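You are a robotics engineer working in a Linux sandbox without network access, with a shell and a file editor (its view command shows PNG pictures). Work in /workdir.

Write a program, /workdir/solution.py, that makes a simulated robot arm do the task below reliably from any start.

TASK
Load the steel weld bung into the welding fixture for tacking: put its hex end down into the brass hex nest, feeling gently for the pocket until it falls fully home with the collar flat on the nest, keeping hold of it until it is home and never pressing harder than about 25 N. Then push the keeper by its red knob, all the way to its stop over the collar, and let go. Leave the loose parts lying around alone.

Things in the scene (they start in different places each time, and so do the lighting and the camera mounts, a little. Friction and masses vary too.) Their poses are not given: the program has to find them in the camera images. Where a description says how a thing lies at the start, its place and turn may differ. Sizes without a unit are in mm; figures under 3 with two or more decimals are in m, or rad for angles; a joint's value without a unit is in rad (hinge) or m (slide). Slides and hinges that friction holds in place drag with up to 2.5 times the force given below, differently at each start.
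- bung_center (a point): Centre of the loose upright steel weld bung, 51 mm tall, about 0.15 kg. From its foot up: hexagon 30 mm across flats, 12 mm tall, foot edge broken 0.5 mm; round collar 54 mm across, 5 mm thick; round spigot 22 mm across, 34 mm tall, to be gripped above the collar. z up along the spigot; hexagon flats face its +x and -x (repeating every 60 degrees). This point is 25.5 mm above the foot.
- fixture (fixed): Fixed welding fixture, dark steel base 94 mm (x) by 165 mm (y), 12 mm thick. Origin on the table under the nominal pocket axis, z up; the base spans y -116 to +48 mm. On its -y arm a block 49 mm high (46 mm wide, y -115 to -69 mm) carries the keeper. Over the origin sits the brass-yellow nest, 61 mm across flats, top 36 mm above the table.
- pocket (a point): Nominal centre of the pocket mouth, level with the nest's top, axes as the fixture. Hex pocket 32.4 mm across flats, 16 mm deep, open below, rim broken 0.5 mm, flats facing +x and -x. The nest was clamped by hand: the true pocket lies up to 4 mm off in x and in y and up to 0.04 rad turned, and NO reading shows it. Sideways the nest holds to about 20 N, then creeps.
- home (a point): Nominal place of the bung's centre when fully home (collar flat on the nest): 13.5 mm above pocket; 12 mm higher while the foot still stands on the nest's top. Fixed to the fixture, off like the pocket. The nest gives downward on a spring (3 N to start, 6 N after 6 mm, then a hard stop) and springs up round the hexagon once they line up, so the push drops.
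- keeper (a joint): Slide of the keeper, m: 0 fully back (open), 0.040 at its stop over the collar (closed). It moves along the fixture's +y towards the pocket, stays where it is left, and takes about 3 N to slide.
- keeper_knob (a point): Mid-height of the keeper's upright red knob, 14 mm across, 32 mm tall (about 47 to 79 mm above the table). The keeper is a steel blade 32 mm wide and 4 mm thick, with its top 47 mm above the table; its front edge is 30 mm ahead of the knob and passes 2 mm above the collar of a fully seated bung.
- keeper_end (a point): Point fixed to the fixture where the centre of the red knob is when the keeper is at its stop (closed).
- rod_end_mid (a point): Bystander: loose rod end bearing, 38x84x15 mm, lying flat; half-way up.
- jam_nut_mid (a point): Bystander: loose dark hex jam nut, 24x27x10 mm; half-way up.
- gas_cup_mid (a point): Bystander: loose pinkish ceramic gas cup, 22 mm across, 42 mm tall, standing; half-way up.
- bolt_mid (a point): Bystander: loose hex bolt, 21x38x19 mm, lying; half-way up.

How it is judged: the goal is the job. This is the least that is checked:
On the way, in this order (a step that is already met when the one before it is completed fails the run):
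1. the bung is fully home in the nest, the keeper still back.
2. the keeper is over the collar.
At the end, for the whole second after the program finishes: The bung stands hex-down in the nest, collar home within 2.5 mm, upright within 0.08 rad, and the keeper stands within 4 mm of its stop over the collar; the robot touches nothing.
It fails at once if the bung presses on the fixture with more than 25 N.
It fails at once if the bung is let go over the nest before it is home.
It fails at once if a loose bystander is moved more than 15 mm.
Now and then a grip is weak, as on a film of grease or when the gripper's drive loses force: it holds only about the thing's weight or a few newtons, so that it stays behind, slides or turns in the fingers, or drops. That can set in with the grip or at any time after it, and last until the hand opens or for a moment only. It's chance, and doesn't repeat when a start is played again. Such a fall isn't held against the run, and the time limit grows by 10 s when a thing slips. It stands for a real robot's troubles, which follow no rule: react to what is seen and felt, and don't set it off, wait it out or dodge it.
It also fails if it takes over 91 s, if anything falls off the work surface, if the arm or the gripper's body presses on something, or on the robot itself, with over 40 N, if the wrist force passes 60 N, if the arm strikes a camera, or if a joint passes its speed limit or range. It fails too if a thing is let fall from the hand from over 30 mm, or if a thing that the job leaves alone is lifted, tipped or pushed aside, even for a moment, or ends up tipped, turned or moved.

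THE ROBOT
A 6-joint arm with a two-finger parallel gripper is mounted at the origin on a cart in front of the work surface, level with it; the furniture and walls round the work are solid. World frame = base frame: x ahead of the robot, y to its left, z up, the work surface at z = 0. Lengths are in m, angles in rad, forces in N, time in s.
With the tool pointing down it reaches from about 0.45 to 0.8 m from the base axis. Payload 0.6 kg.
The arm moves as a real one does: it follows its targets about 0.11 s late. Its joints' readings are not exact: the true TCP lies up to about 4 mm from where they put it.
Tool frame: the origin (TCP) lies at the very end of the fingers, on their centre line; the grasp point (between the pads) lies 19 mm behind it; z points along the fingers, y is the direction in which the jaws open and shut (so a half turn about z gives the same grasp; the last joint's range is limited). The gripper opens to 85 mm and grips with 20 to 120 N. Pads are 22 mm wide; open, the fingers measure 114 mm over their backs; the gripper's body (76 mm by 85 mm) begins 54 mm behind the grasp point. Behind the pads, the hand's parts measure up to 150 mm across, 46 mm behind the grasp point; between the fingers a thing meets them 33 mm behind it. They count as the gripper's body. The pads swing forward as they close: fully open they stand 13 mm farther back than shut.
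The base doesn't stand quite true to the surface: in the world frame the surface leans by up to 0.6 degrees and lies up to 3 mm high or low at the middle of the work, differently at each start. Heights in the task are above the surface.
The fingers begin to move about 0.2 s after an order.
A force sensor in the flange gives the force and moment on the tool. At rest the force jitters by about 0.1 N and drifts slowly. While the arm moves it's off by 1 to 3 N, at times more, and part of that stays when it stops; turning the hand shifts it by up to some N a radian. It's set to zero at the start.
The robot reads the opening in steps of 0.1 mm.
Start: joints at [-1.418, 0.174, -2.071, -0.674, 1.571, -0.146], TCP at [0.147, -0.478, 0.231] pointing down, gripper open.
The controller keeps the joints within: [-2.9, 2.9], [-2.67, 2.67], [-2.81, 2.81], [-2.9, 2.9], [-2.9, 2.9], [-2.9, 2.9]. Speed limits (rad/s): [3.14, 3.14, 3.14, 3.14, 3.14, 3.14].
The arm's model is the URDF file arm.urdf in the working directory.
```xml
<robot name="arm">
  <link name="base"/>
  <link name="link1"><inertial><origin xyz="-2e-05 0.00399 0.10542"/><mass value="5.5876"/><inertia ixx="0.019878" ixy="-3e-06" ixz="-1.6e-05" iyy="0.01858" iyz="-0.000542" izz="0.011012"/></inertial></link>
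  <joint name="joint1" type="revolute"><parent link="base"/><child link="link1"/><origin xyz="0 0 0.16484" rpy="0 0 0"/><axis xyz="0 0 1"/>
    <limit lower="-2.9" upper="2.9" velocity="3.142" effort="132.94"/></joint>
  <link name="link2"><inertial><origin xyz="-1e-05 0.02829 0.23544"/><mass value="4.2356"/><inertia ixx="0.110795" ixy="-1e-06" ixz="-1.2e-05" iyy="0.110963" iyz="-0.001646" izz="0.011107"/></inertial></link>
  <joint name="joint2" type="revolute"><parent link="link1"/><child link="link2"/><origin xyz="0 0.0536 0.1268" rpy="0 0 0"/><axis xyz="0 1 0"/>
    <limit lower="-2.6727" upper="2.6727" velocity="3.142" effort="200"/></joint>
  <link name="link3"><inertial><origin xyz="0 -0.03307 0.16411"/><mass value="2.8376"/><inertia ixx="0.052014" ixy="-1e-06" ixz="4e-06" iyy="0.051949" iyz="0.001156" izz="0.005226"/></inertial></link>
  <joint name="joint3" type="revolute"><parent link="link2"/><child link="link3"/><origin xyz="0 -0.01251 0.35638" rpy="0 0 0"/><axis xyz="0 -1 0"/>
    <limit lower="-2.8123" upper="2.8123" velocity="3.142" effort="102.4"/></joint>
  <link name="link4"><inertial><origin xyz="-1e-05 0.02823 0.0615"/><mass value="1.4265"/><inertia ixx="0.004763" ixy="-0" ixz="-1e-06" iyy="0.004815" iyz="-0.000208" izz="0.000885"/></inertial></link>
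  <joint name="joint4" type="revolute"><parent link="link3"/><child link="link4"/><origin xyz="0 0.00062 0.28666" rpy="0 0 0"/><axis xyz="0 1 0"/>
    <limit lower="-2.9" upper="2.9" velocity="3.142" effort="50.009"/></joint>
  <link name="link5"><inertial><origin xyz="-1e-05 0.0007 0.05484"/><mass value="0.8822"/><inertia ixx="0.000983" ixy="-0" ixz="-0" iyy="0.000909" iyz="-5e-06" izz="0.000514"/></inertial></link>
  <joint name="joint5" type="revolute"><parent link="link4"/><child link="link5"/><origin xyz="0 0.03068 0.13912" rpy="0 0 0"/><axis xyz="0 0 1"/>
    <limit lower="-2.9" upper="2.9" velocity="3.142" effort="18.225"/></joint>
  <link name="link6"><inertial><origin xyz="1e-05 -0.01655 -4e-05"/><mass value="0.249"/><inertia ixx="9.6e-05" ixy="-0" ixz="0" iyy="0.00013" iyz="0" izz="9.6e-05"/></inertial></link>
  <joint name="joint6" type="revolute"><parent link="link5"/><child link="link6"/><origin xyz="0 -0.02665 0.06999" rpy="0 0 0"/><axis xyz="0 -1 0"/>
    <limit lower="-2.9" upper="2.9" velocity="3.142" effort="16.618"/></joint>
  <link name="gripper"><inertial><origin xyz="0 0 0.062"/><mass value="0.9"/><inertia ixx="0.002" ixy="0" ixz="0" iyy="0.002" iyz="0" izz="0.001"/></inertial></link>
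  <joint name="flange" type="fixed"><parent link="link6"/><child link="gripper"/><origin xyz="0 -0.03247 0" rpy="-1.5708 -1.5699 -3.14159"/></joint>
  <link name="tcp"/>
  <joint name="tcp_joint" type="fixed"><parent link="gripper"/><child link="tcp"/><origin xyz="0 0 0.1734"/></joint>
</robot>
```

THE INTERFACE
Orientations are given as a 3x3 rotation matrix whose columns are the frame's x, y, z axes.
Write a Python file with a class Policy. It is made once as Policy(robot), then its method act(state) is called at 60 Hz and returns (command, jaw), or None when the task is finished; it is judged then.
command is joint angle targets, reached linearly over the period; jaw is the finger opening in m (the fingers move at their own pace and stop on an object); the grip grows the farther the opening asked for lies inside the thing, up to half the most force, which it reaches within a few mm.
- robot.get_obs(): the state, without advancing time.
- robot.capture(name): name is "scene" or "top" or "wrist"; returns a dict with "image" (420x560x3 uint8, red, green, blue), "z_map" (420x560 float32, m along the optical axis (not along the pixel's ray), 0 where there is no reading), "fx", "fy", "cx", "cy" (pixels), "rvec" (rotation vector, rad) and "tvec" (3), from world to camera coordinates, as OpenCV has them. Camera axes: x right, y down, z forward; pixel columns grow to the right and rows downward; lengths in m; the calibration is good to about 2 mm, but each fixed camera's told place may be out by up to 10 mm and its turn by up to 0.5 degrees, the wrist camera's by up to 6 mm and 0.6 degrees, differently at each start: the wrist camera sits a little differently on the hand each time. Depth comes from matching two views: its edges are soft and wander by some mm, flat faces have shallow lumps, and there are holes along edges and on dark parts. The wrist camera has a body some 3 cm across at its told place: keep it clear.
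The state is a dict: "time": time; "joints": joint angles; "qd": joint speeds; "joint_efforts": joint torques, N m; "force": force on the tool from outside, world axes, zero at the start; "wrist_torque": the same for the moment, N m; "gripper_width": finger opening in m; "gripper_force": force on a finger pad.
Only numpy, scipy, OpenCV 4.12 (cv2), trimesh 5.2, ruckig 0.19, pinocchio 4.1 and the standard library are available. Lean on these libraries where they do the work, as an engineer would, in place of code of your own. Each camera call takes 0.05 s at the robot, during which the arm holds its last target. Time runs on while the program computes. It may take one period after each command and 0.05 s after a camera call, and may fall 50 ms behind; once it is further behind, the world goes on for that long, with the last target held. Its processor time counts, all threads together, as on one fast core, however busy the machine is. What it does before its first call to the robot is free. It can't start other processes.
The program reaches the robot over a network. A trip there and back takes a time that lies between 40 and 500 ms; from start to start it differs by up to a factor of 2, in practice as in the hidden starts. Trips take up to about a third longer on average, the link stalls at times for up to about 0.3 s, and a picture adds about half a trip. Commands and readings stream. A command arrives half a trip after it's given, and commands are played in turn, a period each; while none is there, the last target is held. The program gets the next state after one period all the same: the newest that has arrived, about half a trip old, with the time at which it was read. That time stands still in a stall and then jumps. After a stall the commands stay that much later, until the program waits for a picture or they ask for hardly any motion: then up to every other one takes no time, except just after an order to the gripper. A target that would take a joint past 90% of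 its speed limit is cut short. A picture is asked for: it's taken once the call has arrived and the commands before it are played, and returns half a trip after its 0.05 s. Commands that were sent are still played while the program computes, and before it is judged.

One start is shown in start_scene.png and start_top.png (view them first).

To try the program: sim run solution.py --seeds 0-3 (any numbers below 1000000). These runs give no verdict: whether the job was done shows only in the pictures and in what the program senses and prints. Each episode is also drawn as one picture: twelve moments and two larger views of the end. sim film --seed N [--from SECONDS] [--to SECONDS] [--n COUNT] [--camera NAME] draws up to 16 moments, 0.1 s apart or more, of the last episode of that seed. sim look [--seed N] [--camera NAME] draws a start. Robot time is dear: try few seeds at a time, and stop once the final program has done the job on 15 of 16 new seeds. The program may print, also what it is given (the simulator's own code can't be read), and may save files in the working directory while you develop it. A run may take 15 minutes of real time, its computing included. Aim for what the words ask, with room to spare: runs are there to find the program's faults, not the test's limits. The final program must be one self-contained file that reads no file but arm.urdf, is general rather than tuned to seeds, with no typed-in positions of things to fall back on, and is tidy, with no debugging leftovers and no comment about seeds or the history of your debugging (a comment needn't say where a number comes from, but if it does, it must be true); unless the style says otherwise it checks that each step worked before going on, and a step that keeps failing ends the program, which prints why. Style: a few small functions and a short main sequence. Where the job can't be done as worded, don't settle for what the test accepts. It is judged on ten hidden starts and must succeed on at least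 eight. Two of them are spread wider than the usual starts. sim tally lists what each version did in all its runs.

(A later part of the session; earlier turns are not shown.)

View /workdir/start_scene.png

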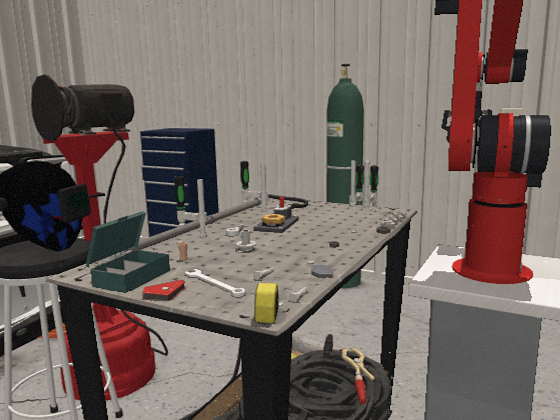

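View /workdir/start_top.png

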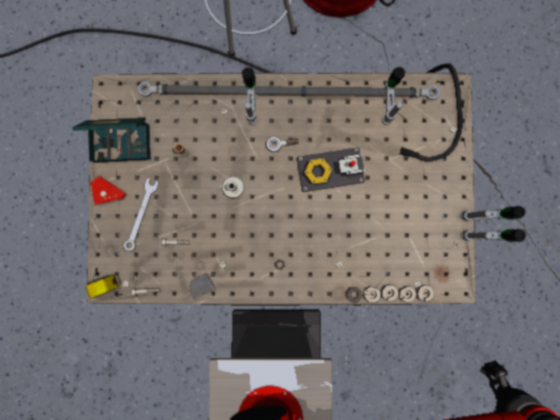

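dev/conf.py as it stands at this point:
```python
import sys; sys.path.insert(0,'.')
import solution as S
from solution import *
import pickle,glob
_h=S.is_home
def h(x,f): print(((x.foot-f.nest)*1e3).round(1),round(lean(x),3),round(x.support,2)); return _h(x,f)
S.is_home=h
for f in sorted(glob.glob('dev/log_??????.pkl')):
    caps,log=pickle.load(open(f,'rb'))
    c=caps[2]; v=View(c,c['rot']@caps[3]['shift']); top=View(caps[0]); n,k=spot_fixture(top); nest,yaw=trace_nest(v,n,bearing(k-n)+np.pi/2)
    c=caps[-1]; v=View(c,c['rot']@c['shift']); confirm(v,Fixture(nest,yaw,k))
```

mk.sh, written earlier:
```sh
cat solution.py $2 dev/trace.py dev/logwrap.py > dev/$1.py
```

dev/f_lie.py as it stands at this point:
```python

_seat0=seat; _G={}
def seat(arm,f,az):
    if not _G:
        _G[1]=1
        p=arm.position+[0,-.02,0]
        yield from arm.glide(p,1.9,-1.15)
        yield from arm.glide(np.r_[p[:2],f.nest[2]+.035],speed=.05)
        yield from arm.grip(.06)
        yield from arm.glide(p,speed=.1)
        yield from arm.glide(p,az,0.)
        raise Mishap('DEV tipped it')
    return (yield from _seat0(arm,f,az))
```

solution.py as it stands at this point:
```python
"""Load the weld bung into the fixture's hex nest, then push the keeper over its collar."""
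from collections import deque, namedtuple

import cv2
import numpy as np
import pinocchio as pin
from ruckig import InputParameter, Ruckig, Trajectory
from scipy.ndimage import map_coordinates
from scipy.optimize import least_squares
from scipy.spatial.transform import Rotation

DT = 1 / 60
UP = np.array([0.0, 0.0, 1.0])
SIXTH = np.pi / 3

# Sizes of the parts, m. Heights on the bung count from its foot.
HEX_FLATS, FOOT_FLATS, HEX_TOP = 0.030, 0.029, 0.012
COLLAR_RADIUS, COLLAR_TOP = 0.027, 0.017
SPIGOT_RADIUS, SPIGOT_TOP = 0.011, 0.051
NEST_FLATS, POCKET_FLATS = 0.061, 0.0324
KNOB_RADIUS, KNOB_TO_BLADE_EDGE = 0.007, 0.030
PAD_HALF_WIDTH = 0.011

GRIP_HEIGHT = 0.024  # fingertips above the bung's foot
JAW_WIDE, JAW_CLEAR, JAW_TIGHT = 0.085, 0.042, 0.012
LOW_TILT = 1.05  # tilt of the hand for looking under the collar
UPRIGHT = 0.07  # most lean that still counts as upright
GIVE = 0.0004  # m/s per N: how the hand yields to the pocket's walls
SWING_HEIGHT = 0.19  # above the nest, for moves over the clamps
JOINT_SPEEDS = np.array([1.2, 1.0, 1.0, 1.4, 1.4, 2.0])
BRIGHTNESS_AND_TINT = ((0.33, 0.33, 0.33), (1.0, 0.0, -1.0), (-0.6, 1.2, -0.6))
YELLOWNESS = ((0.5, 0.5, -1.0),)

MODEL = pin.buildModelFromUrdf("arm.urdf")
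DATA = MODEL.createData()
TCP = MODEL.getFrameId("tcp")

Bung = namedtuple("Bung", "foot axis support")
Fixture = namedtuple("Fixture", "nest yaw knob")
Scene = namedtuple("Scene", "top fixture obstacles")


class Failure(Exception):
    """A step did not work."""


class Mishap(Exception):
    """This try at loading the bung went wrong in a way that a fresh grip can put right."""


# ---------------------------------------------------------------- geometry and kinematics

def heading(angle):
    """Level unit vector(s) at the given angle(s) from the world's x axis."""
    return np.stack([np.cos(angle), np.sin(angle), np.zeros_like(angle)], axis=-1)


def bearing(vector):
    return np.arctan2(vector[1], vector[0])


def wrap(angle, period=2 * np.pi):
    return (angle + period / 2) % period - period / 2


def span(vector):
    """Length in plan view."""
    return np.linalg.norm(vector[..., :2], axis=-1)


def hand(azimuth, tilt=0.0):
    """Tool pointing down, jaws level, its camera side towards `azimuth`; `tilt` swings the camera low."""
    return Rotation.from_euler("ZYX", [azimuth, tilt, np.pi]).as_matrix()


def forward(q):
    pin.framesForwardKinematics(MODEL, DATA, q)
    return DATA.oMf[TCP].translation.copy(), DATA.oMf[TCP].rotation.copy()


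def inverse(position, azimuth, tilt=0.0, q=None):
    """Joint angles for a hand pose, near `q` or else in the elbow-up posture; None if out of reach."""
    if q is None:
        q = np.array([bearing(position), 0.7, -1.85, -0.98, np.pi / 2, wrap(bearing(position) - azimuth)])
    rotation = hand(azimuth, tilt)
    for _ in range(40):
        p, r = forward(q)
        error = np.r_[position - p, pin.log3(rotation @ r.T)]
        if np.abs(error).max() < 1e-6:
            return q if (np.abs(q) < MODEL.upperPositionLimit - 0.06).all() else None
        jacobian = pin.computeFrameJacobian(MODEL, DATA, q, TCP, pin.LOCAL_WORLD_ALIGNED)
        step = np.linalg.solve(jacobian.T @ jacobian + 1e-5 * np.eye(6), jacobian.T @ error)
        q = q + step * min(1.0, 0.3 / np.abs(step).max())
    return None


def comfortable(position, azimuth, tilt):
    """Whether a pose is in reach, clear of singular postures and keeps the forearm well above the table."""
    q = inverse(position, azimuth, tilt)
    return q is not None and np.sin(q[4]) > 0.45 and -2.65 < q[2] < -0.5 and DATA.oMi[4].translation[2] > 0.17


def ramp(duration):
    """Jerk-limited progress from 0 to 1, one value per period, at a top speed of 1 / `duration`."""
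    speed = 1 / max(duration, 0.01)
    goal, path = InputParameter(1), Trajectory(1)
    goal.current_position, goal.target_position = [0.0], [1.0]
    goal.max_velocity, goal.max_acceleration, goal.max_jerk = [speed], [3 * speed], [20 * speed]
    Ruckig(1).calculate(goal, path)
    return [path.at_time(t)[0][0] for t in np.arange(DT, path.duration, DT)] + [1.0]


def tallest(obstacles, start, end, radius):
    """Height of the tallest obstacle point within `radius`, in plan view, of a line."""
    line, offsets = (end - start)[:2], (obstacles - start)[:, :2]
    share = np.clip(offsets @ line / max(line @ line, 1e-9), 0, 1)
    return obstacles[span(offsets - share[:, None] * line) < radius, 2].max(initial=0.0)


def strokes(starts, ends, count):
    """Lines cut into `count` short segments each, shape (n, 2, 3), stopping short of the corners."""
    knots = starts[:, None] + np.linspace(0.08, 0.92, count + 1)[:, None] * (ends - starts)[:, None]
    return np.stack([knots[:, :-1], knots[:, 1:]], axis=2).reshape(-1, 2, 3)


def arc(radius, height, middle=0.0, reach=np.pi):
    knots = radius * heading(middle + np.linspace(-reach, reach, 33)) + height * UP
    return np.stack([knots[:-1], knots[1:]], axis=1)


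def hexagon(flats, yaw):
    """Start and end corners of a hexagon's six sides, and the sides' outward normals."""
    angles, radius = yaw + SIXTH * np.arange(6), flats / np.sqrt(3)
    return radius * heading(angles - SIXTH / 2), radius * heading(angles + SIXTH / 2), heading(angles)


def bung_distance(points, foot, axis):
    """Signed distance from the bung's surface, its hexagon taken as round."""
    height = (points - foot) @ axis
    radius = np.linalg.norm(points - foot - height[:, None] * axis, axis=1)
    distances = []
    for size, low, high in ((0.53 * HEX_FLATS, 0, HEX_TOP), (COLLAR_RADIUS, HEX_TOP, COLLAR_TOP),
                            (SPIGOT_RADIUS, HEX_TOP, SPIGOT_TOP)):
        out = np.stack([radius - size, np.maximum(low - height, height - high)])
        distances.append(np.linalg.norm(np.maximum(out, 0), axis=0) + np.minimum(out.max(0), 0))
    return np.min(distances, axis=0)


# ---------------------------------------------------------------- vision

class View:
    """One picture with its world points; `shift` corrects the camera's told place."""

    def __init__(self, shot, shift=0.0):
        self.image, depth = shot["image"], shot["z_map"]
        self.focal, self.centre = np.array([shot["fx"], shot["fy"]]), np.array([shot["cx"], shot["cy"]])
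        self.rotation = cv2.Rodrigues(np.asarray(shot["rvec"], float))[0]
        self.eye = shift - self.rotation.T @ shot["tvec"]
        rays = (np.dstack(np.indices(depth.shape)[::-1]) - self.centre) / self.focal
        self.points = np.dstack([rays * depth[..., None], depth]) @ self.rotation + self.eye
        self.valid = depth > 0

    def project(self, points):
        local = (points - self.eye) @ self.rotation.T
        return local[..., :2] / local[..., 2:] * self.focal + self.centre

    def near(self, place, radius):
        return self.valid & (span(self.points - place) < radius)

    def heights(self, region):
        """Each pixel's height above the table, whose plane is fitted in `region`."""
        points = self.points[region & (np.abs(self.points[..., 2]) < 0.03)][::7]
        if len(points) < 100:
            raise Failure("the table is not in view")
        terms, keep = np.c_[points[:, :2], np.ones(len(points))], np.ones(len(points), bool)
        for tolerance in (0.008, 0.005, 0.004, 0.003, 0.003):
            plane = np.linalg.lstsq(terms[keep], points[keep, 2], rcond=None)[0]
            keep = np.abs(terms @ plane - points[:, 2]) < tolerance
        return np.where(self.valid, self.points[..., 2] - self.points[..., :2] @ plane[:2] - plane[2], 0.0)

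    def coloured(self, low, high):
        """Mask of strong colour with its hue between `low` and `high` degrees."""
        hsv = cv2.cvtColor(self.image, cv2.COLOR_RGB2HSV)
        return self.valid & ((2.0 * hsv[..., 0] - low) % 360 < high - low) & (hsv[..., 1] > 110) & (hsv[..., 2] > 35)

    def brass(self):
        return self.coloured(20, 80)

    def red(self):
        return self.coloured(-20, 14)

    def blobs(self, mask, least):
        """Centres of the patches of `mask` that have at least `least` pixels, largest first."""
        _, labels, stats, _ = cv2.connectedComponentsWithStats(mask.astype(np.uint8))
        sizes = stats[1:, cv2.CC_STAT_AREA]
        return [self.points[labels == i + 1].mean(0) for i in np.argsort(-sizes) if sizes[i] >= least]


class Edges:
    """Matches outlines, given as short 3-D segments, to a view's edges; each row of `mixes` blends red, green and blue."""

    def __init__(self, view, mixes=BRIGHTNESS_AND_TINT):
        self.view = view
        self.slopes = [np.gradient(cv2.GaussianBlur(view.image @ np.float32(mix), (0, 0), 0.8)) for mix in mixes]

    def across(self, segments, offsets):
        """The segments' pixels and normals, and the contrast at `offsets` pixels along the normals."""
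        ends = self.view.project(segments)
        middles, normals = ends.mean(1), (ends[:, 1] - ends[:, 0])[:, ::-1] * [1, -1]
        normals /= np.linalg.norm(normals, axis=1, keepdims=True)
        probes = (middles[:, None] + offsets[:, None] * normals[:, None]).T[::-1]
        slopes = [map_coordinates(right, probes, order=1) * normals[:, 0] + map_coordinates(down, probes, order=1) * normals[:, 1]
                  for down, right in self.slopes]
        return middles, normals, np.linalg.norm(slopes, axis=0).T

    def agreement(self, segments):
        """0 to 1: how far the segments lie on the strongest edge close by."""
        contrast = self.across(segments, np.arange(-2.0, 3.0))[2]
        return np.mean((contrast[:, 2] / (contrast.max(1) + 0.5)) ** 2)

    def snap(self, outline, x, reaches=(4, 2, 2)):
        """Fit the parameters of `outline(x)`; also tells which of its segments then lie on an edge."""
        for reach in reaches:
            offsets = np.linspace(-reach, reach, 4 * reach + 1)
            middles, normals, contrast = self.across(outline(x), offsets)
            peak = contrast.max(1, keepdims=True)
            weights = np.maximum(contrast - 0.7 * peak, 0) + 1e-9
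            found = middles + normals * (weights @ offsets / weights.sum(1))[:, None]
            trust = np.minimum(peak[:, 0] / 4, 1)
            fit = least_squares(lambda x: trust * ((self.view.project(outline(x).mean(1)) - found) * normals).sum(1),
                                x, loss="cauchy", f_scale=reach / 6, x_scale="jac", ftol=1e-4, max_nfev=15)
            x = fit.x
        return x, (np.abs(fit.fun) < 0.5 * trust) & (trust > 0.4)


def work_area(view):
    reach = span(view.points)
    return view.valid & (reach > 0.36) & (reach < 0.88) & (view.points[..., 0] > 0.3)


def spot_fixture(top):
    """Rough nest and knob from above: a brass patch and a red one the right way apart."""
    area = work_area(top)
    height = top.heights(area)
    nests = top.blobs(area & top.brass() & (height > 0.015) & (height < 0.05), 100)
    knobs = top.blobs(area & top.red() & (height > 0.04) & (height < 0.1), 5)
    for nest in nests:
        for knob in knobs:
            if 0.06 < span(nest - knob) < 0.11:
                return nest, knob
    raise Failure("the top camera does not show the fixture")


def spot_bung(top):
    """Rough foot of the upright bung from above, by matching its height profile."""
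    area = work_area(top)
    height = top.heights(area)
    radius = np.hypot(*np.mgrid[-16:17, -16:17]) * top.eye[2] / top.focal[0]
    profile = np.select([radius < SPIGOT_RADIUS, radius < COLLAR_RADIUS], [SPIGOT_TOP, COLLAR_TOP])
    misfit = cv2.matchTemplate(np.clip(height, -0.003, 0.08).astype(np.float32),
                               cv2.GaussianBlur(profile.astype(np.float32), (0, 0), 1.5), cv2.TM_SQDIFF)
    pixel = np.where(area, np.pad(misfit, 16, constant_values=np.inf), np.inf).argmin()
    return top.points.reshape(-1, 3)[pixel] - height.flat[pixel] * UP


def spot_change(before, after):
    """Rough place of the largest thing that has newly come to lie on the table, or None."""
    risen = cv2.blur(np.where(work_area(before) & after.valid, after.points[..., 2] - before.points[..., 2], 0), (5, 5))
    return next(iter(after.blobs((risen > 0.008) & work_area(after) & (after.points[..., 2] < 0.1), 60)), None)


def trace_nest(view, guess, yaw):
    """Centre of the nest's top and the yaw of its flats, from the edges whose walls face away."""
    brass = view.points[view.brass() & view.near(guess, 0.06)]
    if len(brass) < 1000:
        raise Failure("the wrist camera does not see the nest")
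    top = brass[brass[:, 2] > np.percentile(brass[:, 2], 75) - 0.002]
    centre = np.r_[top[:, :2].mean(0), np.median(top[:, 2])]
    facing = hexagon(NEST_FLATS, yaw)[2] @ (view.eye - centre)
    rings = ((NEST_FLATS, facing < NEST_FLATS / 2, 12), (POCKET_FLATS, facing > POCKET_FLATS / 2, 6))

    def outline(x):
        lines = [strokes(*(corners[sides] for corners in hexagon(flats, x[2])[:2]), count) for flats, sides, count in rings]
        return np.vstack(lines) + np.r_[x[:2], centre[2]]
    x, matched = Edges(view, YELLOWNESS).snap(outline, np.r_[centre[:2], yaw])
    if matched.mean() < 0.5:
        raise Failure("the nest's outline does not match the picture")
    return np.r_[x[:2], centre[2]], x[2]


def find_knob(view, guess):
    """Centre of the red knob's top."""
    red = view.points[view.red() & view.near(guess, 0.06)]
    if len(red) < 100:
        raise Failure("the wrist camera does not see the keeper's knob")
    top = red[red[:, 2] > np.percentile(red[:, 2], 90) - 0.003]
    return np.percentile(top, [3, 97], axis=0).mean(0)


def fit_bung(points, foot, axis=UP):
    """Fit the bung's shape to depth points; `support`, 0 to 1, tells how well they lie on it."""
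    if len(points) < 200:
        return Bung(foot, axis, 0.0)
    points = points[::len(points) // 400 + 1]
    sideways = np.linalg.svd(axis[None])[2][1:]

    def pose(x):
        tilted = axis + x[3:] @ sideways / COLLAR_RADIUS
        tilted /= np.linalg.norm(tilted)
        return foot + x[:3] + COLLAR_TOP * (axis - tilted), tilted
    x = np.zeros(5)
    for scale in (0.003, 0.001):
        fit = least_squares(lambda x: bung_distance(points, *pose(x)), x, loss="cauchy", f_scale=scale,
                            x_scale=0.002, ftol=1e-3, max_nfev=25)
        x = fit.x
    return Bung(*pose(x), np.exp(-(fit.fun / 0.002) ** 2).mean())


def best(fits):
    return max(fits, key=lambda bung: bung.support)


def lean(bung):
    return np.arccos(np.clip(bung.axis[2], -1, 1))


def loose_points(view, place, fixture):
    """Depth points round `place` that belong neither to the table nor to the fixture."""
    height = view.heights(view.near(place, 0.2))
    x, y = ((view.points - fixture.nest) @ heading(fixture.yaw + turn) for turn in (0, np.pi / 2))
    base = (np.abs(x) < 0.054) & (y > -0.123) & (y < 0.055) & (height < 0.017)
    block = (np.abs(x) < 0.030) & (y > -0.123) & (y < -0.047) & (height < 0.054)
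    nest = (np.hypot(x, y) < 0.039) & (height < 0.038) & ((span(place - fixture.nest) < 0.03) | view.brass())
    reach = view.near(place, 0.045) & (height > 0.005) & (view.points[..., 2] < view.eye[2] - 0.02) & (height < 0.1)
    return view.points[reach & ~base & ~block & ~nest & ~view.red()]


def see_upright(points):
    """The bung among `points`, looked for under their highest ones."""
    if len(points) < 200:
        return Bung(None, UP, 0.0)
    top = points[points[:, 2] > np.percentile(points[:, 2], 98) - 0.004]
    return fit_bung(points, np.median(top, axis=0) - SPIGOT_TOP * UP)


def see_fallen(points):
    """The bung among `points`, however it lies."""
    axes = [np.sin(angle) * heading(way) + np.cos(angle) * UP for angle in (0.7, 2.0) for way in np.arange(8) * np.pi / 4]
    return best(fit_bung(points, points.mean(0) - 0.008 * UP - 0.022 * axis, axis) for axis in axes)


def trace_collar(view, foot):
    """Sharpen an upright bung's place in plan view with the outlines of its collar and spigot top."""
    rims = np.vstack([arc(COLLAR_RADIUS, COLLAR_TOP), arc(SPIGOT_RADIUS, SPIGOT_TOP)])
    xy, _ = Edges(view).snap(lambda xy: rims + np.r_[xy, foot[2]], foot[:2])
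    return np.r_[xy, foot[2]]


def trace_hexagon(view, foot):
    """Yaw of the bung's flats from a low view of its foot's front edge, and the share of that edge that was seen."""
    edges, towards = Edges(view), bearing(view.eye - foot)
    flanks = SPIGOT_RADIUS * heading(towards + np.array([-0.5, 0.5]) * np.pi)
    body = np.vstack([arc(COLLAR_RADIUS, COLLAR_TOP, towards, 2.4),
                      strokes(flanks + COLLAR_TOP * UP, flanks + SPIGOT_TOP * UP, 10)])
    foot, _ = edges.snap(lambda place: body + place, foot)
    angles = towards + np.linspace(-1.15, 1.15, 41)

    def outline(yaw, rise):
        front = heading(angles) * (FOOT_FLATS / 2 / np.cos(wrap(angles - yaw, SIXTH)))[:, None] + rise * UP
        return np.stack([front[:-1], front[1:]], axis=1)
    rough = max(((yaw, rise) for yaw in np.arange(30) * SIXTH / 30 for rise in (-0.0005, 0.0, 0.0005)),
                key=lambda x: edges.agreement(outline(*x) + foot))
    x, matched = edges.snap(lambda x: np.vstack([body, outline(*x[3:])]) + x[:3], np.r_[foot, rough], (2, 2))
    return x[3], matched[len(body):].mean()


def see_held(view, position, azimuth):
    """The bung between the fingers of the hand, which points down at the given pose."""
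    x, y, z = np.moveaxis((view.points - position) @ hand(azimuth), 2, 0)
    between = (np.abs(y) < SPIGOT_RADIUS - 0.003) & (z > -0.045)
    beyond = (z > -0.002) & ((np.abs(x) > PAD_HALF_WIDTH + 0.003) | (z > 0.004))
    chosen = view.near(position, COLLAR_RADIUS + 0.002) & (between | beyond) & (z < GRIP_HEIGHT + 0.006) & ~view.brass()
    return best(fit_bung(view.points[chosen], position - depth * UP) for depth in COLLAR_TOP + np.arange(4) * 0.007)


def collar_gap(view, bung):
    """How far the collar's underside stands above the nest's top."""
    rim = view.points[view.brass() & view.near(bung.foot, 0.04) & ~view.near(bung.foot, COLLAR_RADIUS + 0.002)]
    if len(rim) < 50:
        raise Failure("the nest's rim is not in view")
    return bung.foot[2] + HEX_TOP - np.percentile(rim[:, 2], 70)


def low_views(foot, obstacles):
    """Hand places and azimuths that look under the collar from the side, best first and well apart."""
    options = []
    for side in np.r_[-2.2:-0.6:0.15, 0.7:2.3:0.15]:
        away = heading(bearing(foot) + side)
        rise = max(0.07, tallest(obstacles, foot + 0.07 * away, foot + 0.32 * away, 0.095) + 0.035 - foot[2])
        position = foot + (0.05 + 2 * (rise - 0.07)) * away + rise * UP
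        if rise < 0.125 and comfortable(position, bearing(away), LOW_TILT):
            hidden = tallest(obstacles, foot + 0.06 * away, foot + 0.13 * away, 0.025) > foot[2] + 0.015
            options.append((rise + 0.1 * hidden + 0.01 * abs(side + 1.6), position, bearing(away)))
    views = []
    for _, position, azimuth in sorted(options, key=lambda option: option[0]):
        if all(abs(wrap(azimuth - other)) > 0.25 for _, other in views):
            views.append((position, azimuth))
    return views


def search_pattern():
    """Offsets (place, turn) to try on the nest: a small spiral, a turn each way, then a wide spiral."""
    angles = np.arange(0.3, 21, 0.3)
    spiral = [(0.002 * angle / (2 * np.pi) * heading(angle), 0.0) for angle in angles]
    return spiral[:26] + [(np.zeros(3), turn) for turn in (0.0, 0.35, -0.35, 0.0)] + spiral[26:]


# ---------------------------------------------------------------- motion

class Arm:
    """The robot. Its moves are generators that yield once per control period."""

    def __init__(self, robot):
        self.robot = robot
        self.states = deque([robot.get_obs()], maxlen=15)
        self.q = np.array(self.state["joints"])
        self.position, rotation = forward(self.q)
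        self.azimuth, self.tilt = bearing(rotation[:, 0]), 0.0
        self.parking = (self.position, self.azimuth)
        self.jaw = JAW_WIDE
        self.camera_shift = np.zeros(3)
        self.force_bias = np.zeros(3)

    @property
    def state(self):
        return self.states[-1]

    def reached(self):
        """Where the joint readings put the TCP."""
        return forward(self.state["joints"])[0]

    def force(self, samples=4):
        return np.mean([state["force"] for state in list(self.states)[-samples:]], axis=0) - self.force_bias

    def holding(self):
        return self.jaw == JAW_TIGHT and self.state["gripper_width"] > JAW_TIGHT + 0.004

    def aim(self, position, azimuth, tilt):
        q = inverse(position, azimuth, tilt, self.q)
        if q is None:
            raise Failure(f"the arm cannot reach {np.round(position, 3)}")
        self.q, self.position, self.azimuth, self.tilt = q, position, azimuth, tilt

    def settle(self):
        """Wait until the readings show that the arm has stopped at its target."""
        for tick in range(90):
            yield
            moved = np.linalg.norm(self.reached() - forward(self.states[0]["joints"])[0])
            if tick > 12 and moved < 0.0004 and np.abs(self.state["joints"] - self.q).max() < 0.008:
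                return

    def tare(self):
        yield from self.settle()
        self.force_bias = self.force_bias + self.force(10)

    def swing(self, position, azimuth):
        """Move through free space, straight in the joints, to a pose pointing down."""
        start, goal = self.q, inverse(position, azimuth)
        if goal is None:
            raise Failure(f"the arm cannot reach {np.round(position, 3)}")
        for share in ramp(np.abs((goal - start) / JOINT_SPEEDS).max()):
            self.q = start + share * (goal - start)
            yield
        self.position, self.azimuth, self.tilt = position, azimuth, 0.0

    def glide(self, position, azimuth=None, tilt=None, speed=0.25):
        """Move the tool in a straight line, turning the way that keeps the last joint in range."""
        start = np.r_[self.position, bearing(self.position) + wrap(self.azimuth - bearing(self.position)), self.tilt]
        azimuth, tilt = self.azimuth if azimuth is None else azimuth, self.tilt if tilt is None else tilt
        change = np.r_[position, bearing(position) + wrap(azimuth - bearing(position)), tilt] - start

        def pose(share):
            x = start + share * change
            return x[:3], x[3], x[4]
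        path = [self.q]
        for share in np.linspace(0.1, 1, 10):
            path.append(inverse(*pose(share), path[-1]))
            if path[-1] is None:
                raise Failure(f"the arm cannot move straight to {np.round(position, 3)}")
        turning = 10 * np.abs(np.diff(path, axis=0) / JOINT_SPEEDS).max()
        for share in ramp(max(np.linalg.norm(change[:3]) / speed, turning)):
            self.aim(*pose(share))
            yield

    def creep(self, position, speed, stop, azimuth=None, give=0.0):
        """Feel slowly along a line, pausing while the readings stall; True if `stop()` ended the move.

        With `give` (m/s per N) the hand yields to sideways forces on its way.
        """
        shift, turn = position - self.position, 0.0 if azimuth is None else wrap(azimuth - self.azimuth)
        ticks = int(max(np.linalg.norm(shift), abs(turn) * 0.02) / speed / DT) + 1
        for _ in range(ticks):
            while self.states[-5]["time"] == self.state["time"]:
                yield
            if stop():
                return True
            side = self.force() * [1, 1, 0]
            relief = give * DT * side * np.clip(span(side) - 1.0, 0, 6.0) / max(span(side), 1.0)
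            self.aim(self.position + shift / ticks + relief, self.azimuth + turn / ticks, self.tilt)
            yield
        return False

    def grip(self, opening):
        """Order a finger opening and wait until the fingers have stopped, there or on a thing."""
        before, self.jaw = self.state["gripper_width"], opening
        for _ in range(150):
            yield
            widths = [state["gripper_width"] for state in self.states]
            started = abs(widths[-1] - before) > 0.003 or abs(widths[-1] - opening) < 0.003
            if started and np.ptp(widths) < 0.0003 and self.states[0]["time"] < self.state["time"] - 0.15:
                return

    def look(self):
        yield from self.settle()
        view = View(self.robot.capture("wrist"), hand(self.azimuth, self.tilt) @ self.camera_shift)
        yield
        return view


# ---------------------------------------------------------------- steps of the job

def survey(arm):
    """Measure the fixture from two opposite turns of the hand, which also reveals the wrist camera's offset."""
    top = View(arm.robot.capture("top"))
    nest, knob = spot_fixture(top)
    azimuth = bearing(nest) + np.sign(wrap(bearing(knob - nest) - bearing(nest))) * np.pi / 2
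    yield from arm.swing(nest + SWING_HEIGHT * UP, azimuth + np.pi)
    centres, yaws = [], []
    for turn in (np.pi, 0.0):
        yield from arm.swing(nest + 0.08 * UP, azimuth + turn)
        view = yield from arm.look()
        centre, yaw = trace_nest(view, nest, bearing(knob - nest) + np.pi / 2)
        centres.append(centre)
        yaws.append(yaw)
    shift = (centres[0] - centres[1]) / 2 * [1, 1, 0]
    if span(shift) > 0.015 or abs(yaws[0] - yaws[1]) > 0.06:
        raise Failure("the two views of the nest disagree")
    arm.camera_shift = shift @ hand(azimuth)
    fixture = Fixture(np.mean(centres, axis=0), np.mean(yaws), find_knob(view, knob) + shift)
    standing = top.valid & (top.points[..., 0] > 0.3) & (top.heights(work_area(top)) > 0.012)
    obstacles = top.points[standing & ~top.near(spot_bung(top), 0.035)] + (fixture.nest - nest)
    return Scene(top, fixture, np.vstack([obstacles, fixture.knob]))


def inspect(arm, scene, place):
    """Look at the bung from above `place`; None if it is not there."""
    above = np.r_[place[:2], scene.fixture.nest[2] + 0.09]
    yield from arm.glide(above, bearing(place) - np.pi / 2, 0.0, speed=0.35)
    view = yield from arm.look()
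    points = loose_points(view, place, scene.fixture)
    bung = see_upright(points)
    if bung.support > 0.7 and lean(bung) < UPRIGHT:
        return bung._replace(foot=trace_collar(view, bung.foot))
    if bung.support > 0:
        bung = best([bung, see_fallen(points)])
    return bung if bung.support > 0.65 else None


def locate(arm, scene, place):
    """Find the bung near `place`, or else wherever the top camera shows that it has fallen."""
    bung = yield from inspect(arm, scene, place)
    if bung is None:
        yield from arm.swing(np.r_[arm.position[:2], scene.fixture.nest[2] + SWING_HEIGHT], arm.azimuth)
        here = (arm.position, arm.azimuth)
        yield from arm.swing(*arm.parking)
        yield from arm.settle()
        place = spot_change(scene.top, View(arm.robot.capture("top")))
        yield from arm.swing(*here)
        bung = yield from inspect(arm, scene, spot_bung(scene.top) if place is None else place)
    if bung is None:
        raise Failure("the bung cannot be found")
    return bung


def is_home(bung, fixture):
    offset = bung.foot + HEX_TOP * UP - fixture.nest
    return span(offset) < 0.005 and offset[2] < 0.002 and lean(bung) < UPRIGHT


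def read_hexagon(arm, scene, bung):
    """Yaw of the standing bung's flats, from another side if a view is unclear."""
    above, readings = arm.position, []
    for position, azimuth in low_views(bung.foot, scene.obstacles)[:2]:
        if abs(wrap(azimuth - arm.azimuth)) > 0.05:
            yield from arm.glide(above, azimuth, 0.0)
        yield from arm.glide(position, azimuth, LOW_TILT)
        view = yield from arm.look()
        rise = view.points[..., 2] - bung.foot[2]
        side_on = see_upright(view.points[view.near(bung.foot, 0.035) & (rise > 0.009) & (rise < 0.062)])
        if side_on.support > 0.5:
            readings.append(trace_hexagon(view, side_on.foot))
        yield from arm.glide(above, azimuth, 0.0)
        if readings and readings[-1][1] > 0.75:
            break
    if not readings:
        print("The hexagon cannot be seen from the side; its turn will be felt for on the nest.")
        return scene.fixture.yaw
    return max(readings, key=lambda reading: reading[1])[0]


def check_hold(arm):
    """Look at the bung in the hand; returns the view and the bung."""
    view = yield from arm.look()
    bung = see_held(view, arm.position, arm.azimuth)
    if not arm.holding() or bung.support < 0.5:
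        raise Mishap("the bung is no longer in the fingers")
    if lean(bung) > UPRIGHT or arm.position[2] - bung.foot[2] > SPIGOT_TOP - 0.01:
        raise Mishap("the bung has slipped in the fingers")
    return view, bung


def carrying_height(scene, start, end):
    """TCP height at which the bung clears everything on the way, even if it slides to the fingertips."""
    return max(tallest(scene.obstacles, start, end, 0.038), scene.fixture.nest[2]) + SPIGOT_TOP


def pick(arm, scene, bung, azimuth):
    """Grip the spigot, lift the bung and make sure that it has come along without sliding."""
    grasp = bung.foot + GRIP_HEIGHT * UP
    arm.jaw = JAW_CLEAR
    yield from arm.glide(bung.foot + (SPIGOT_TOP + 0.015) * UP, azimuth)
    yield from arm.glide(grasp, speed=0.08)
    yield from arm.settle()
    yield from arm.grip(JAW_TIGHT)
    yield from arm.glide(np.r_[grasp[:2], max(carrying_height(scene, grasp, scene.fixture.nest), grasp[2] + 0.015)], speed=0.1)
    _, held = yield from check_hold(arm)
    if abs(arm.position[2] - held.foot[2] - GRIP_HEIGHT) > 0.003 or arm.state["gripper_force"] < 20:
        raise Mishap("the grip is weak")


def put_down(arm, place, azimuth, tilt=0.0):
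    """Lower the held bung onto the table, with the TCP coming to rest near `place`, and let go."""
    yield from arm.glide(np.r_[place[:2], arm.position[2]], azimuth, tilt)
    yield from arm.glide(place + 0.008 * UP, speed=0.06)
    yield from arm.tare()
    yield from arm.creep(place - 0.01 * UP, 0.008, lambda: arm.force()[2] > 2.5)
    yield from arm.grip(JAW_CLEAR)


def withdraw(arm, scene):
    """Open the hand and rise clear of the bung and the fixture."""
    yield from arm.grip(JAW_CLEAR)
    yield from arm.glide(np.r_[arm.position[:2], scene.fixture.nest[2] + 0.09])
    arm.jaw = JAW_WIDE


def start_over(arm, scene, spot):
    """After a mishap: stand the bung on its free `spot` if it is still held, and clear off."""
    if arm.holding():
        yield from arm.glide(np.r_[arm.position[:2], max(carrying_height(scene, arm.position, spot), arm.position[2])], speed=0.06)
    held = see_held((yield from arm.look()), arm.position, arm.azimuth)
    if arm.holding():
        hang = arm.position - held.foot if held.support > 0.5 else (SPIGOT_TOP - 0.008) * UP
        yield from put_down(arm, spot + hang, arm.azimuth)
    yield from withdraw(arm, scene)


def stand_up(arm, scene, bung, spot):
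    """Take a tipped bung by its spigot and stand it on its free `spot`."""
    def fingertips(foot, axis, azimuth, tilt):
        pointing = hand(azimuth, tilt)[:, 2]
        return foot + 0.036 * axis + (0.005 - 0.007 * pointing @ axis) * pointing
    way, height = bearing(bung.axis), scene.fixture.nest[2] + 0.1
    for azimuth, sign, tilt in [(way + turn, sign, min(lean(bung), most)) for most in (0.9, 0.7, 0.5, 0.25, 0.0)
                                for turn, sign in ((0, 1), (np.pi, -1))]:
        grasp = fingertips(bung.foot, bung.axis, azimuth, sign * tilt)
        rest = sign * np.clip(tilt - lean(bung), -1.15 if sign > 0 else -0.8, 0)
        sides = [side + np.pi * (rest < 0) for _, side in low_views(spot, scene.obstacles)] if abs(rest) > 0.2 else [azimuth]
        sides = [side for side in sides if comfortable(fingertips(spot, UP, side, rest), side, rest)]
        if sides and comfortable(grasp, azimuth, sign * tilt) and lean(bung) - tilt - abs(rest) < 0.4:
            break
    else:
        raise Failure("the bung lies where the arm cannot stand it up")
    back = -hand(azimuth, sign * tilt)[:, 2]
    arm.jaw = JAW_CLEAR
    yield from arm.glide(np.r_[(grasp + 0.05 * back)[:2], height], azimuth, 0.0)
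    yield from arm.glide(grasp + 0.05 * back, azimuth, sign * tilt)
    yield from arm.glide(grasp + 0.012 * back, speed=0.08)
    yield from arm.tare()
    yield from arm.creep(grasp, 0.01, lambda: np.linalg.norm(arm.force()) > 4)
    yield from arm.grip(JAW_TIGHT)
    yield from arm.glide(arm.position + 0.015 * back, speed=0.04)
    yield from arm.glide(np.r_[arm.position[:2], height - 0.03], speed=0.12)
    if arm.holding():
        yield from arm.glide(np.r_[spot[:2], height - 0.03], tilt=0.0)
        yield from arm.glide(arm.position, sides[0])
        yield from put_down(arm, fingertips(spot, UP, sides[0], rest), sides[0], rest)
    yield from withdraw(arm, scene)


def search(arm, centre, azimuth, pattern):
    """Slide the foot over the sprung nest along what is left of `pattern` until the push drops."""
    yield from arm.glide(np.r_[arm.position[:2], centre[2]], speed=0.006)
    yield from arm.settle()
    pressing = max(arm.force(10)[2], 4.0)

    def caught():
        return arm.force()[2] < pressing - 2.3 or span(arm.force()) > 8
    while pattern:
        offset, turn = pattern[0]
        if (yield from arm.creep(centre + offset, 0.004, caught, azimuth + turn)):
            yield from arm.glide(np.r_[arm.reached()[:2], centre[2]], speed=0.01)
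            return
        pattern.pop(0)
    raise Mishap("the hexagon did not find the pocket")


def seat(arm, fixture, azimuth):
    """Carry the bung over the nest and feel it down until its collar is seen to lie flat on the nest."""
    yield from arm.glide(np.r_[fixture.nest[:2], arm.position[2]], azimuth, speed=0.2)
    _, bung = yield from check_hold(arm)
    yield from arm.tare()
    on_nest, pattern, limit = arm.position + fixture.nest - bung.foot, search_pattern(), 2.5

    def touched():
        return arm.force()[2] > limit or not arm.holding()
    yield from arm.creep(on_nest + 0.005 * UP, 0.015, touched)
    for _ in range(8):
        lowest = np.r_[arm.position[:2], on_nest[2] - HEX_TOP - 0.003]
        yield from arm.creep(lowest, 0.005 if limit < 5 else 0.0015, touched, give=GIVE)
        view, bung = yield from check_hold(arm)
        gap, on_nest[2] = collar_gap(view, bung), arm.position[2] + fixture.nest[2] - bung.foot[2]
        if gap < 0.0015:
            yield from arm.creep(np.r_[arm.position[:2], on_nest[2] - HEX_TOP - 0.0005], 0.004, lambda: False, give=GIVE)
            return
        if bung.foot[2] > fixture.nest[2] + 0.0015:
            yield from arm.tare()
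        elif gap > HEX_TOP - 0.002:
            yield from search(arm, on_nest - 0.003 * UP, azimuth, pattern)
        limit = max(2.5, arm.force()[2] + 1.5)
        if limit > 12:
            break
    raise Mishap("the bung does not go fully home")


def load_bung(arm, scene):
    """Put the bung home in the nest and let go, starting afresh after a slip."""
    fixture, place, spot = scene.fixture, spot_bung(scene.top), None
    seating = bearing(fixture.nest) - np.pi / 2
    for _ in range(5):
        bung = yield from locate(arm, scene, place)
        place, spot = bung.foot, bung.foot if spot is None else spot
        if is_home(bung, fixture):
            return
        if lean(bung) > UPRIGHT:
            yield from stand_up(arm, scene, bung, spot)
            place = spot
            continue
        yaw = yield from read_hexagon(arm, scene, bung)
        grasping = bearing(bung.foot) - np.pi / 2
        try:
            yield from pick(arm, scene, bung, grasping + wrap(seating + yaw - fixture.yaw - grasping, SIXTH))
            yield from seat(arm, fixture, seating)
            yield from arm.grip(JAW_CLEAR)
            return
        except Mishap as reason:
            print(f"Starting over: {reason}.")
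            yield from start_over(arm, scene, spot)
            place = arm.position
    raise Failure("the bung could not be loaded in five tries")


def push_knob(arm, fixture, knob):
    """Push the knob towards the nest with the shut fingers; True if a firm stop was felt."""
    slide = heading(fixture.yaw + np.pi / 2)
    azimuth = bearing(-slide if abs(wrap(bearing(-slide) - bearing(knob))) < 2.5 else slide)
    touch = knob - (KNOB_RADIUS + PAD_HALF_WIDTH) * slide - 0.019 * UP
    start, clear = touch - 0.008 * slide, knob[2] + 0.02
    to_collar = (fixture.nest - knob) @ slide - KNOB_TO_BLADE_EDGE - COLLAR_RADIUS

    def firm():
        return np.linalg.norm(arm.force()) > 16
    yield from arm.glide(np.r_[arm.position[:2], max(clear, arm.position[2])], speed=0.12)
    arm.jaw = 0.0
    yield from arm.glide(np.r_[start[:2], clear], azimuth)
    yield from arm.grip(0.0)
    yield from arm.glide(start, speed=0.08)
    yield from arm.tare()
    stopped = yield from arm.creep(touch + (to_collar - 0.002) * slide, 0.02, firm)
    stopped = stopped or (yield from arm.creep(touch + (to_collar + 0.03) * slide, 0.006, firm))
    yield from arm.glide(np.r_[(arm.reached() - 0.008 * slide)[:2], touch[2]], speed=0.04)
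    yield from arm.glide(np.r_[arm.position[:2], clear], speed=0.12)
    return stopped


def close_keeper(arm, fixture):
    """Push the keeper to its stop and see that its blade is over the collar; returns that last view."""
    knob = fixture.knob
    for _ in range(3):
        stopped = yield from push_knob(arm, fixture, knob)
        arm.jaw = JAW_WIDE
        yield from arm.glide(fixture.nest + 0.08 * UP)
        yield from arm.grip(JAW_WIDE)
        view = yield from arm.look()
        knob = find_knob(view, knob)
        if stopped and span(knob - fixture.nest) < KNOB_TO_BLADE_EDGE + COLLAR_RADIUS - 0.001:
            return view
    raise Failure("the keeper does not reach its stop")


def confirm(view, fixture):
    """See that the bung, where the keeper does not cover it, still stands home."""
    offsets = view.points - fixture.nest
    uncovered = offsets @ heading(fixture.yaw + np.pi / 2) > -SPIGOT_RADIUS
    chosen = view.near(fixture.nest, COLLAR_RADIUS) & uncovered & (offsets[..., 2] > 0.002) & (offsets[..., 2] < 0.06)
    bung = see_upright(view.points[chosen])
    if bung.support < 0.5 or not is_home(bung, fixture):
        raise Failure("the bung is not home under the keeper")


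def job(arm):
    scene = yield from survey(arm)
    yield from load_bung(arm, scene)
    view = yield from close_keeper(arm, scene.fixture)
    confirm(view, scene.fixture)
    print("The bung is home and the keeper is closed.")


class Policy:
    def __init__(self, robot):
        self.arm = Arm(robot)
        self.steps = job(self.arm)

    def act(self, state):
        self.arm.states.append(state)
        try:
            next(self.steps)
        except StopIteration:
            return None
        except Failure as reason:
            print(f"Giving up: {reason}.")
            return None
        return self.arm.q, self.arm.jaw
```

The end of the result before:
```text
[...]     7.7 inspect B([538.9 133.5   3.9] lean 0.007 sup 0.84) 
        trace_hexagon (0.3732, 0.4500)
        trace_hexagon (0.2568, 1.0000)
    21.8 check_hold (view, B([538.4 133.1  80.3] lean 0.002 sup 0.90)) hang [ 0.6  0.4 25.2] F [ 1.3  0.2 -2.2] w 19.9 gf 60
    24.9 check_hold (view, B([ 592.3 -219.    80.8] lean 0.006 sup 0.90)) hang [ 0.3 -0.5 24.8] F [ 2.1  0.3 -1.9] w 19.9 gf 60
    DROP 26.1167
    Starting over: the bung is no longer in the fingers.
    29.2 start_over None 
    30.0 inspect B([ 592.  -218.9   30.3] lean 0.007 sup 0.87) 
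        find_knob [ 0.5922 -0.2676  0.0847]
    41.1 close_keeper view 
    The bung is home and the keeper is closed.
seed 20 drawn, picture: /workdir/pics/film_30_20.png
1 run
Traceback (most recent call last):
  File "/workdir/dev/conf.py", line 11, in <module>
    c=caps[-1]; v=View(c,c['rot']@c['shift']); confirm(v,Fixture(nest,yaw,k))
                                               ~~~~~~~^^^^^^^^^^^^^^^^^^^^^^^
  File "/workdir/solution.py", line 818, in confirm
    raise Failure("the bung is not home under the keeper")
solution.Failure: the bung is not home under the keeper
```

```bash
cd /workdir; rm dev/log_0.0000.pkl; python dev/conf.py; sim film --seed 18 --from 26 --to 43 --n 12 --camera scene; sed -i 's/glide(p,1.9,-1.15)/glide(p,bearing(p)-1.1+np.pi,-1.5)/; s/nest\[2\]+.035/nest[2]+.012/' dev/f_lie.py; sh dev/mk.sh t_lie dev/f_lie.py;  sim run dev/t_lie.py --seeds 21
```

```text
[ -0.6  -1.  -12.1] 0.015 0.88
[ -0.2  -0.1 -11.9] 0.014 0.86
[ -0.7  -0.4 -12. ] 0.009 0.88
[ -1.    1.5 -12.1] 0.01 0.87
[ -0.6  -0.4 -12.1] 0.011 0.89
[  1.   -0.1 -12. ] 0.004 0.88
[ -0.1   0.1 -12.1] 0.018 0.89
[ -1.1  -0.3 -11.9] 0.014 0.89
[  0.3   0.4 -11.9] 0.006 0.88
[ -0.9  -0.2 -12. ] 0.011 0.89
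[ -1.1   0.7 -11.8] 0.015 0.87
[  0.3   0.  -11.9] 0.014 0.86
[ -1.    0.1 -11.9] 0.015 0.87
[ -0.    0.4 -11.9] 0.01 0.89
[  0.3  -0.8 -12. ] 0.006 0.87
[ -1.   -0.4 -11.9] 0.015 0.88
picture: /workdir/pics/part_0_18.png
seed 21: ran (23.95 s, 0.17 s of it while the program computed)
  peaks (forces smoothed over 0.04 s; joint_speed as a share of its limit): {'wrist_N': 2.28, 'joint_speed': 0.64}
  printed:
    LOG 765243
        find_knob [ 0.4587 -0.1677  0.0849]
    5.6 survey ([ 0.495  -0.0907  0.0413], -0.4299, [ 0.46   -0.1661  0.0849]) cal [-1.8 -1.1 -0. ]
    7.7 inspect B([552.8 172.9   3.8] lean 0.017 sup 0.81) 
        trace_hexagon (0.8744, 0.4000)
        trace_hexagon (0.8723, 0.4750)
    22.5 check_hold (view, B([552.9 172.9  81.8] lean 0.012 sup 0.91)) hang [-0.1 -0.  24.8] F [ 0.3 -0.2 -1.9] w 20.0 gf 60
    Giving up: the arm cannot move straight to [0.553 0.153 0.107].
seed 21 drawn, picture: /workdir/pics/film_31_21.png
1 run
```

View /workdir/pics/part_0_18.png

```bash
cd /workdir; python dev/hex.py 765243 396023 065363; python -c "
from solution import *
for p in ([.55,.15,.107],[.55,.15,.05],[.45,.03,.107],[.45,.03,.05]):
  p=np.array(p)
  print([round(s,1) for s in np.arange(-3,3,.2) if comfortable(p,bearing(p)+s+np.pi,-1.5)],[round(s,1) for s in np.arange(-3,3,.2) if comfortable(p,bearing(p)+s+np.pi,-1.15)])
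" | sed 's/np.float64//g'
```

View /workdir/pics/z.png

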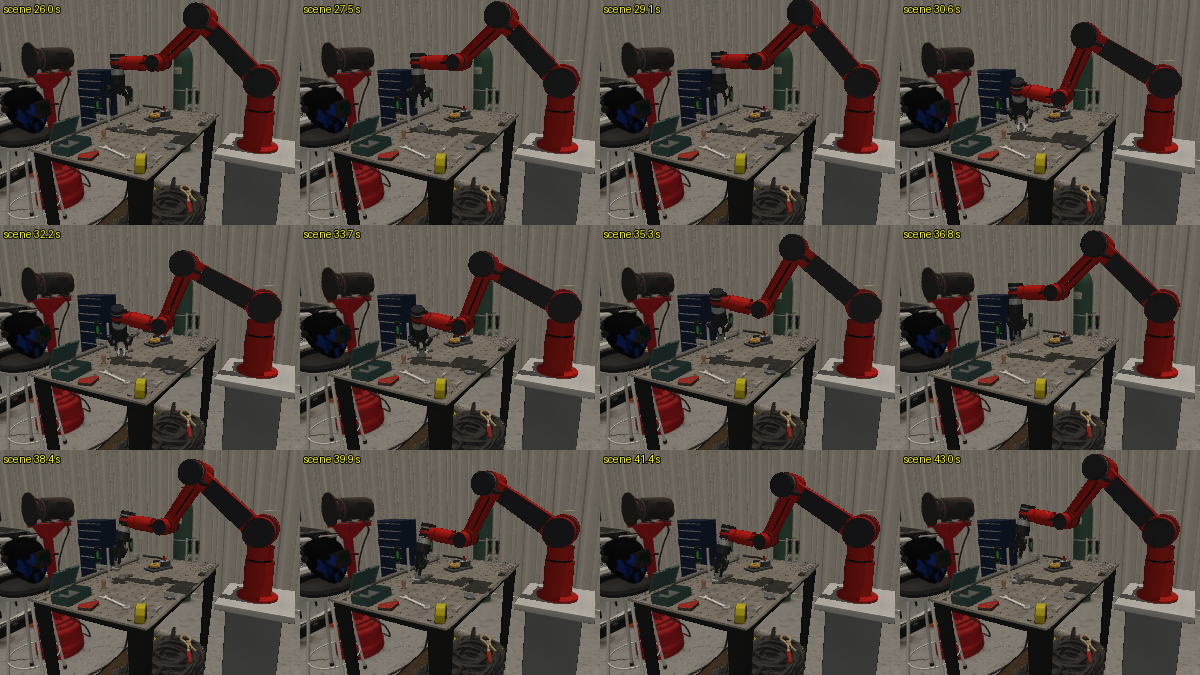

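```text
765243 10.0 yaw 50.2 q 0.40 sup 0.90 rough 53.99999999999999
765243 15.5 yaw 50.0 q 0.47 sup 0.91 rough 45.99999999999999
396023 11.1 yaw 21.4 q 0.45 sup 0.89 rough 13.999999999999998
396023 15.7 yaw 14.7 q 1.00 sup 0.91 rough 12.0
065363 11.2 yaw 17.5 q 0.82 sup 0.89 rough 18.0
065363 41.7 yaw 52.3 q 1.00 sup 0.89 rough 52.0
[] [(-1.8), (-1.6), (-1.4), (-1.2), (1.0), (1.2), (1.4), (1.6)]
[] [(-1.8), (-1.6), (-1.4), (-1.2), (1.0), (1.2), (1.4), (1.6)]
[] [(-2.0), (-1.8), (-1.6), (-1.4), (-1.2), (0.8), (1.0), (1.2), (1.4), (1.6)]
[] [(-2.0), (-1.8), (-1.6), (-1.4), (-1.2), (0.8), (1.0), (1.2), (1.4), (1.6)]
```

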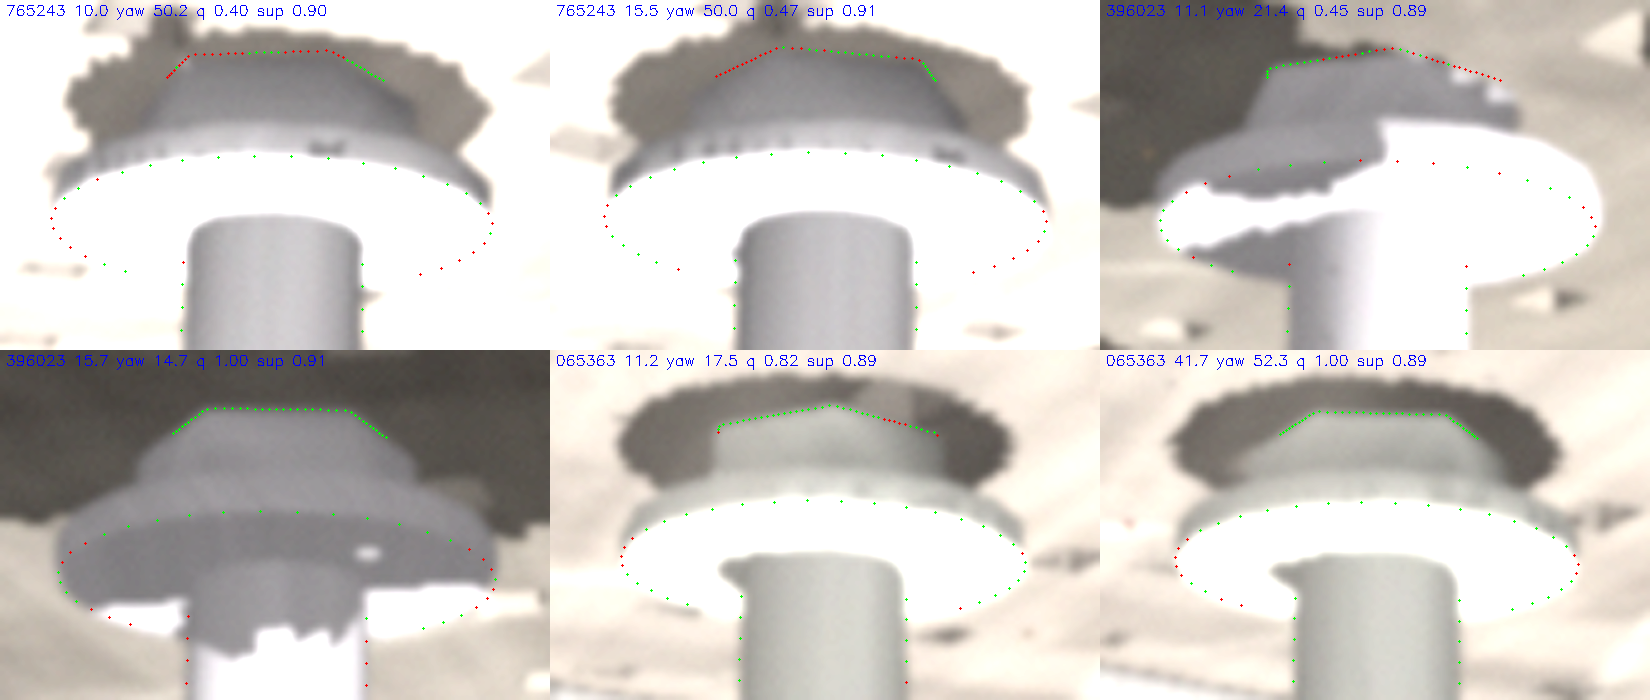

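```bash
cd /workdir; python - <<'E'
s=open('solution.py').read()
a=s.index('def stand_up'); b=s.index('def search(')
s=s[:a]+'''def spigot_grasp(foot, axis, azimuth, tilt):
    """Where the TCP goes to hold the spigot with the hand at any angle to it."""
    pointing = hand(azimuth, tilt)[:, 2]
    return foot + 0.036 * axis + (0.005 - 0.007 * pointing @ axis) * pointing


def plan_stand_up(scene, bung, spot):
    """Hand azimuth and tilt for taking a tipped bung, and for leaving it upright enough on `spot`."""
    def usable(foot, axis, azimuth, tilt):
        grasp = spigot_grasp(foot, axis, azimuth, tilt)
        return comfortable(grasp, azimuth, tilt) and comfortable(grasp + 0.1 * UP, azimuth, 0.0)
    sides = [side for _, side in low_views(spot, scene.obstacles)]
    for most in (0.9, 0.7, 0.5, 0.25, 0.0):
        for turn, sign, limit in ((0.0, 1, 1.15), (np.pi, -1, 0.8)):
            tilt = min(lean(bung), most)
            rest = min(lean(bung) - tilt, limit)
            take = (bearing(bung.axis) + turn, sign * tilt)
            if lean(bung) - tilt - rest < 0.4 and usable(bung.foot, bung.axis, *take):
                for azimuth in [side + np.pi - turn for side in sides] if rest > 0.2 else [take[0]] + sides:
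                    if usable(spot, UP, azimuth, -sign * rest):
                        return take, (azimuth, -sign * rest)
    raise Failure("the bung lies where the arm cannot stand it up")


def stand_up(arm, scene, bung, spot):
    """Take a tipped bung by its spigot and stand it on its free `spot`."""
    take, leave = plan_stand_up(scene, bung, spot)
    grasp, back = spigot_grasp(bung.foot, bung.axis, *take), -hand(*take)[:, 2]
    height = max(tallest(scene.obstacles, grasp, spot, 0.06), scene.fixture.nest[2]) + 0.065
    arm.jaw = JAW_CLEAR
    yield from arm.glide(arm.position, take[0])
    yield from arm.glide(grasp + 0.05 * back, *take)
    yield from arm.glide(grasp + 0.012 * back, speed=0.08)
    yield from arm.tare()
    yield from arm.creep(grasp, 0.012, lambda: np.linalg.norm(arm.force()) > 4)
    yield from arm.grip(JAW_TIGHT)
    yield from arm.glide(arm.position + 0.015 * back, speed=0.05)
    yield from arm.glide(np.r_[arm.position[:2], max(height, arm.position[2])], speed=0.12)
    if arm.holding():
        yield from arm.glide(np.r_[spot[:2], height], tilt=0.0)
        yield from arm.glide(arm.position, leave[0])
        yield from put_down(arm, spigot_grasp(spot, UP, *leave), leave[1])
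    yield from withdraw(arm, scene)


'''+s[b:]
def rep(a,b):
    global s
    assert s.count(a)==1,(a,s.count(a)); s=s.replace(a,b)
rep("def put_down(arm, place, azimuth, tilt=0.0):","def put_down(arm, place, tilt=0.0):")
rep("arm.position[2]], azimuth, tilt)\n    yield from arm.glide(place + 0.008 * UP, speed=0.06)","arm.position[2]], tilt=tilt)\n    yield from arm.glide(place + 0.008 * UP, speed=0.06)")
rep("put_down(arm, spot + hang, arm.azimuth)","put_down(arm, spot + hang)")
rep("""arm.force()[2] > 2.5)
    yield from arm.grip(JAW_CLEAR)
""","""arm.force()[2] > 2.5)
""")
rep("with the TCP coming to rest near `place`, and let go.","the TCP coming to rest near `place`.")
open('solution.py','w').write(s)
E
python -c "
from solution import *
for t in (-1.35,-1.45):
  p=np.array([.553,.153,.107])
  for s in (-1.6,-1.4,-1.2,1.2,1.4,1.6):
    q=inverse(p,bearing(p)+s+np.pi,t); print(t,s,None if q is None else q.round(2),DATA.oMi[4].translation.round(2))
"
```

```text
-1.35 -1.6 [-0.23  0.91 -1.29  0.49  2.63 -2.74] [ 0.51 -0.08  0.35]
-1.35 -1.4 None [ 0.57 -0.07  0.35]
-1.35 -1.2 None [ 0.62 -0.05  0.36]
-1.35 1.2 [ 0.48  1.18 -0.66  0.91  0.61  2.82] [0.52 0.31 0.35]
-1.35 1.4 [ 0.51  0.99 -1.11  0.52  0.46  2.67] [0.46 0.3  0.34]
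-1.35 1.6 [ 0.53  0.86 -1.56 -0.05  0.32  2.39] [0.38 0.27 0.31]
-1.45 -1.6 None [ 0.55 -0.09  0.34]
-1.45 -1.4 None [ 0.6  -0.08  0.34]
-1.45 -1.2 None [ 0.64 -0.06  0.34]
-1.45 1.2 None [0.55 0.33 0.34]
-1.45 1.4 None [0.49 0.33 0.34]
-1.45 1.6 [ 0.54  0.94 -1.3   0.42  0.27  2.68] [0.42 0.3  0.32]
```

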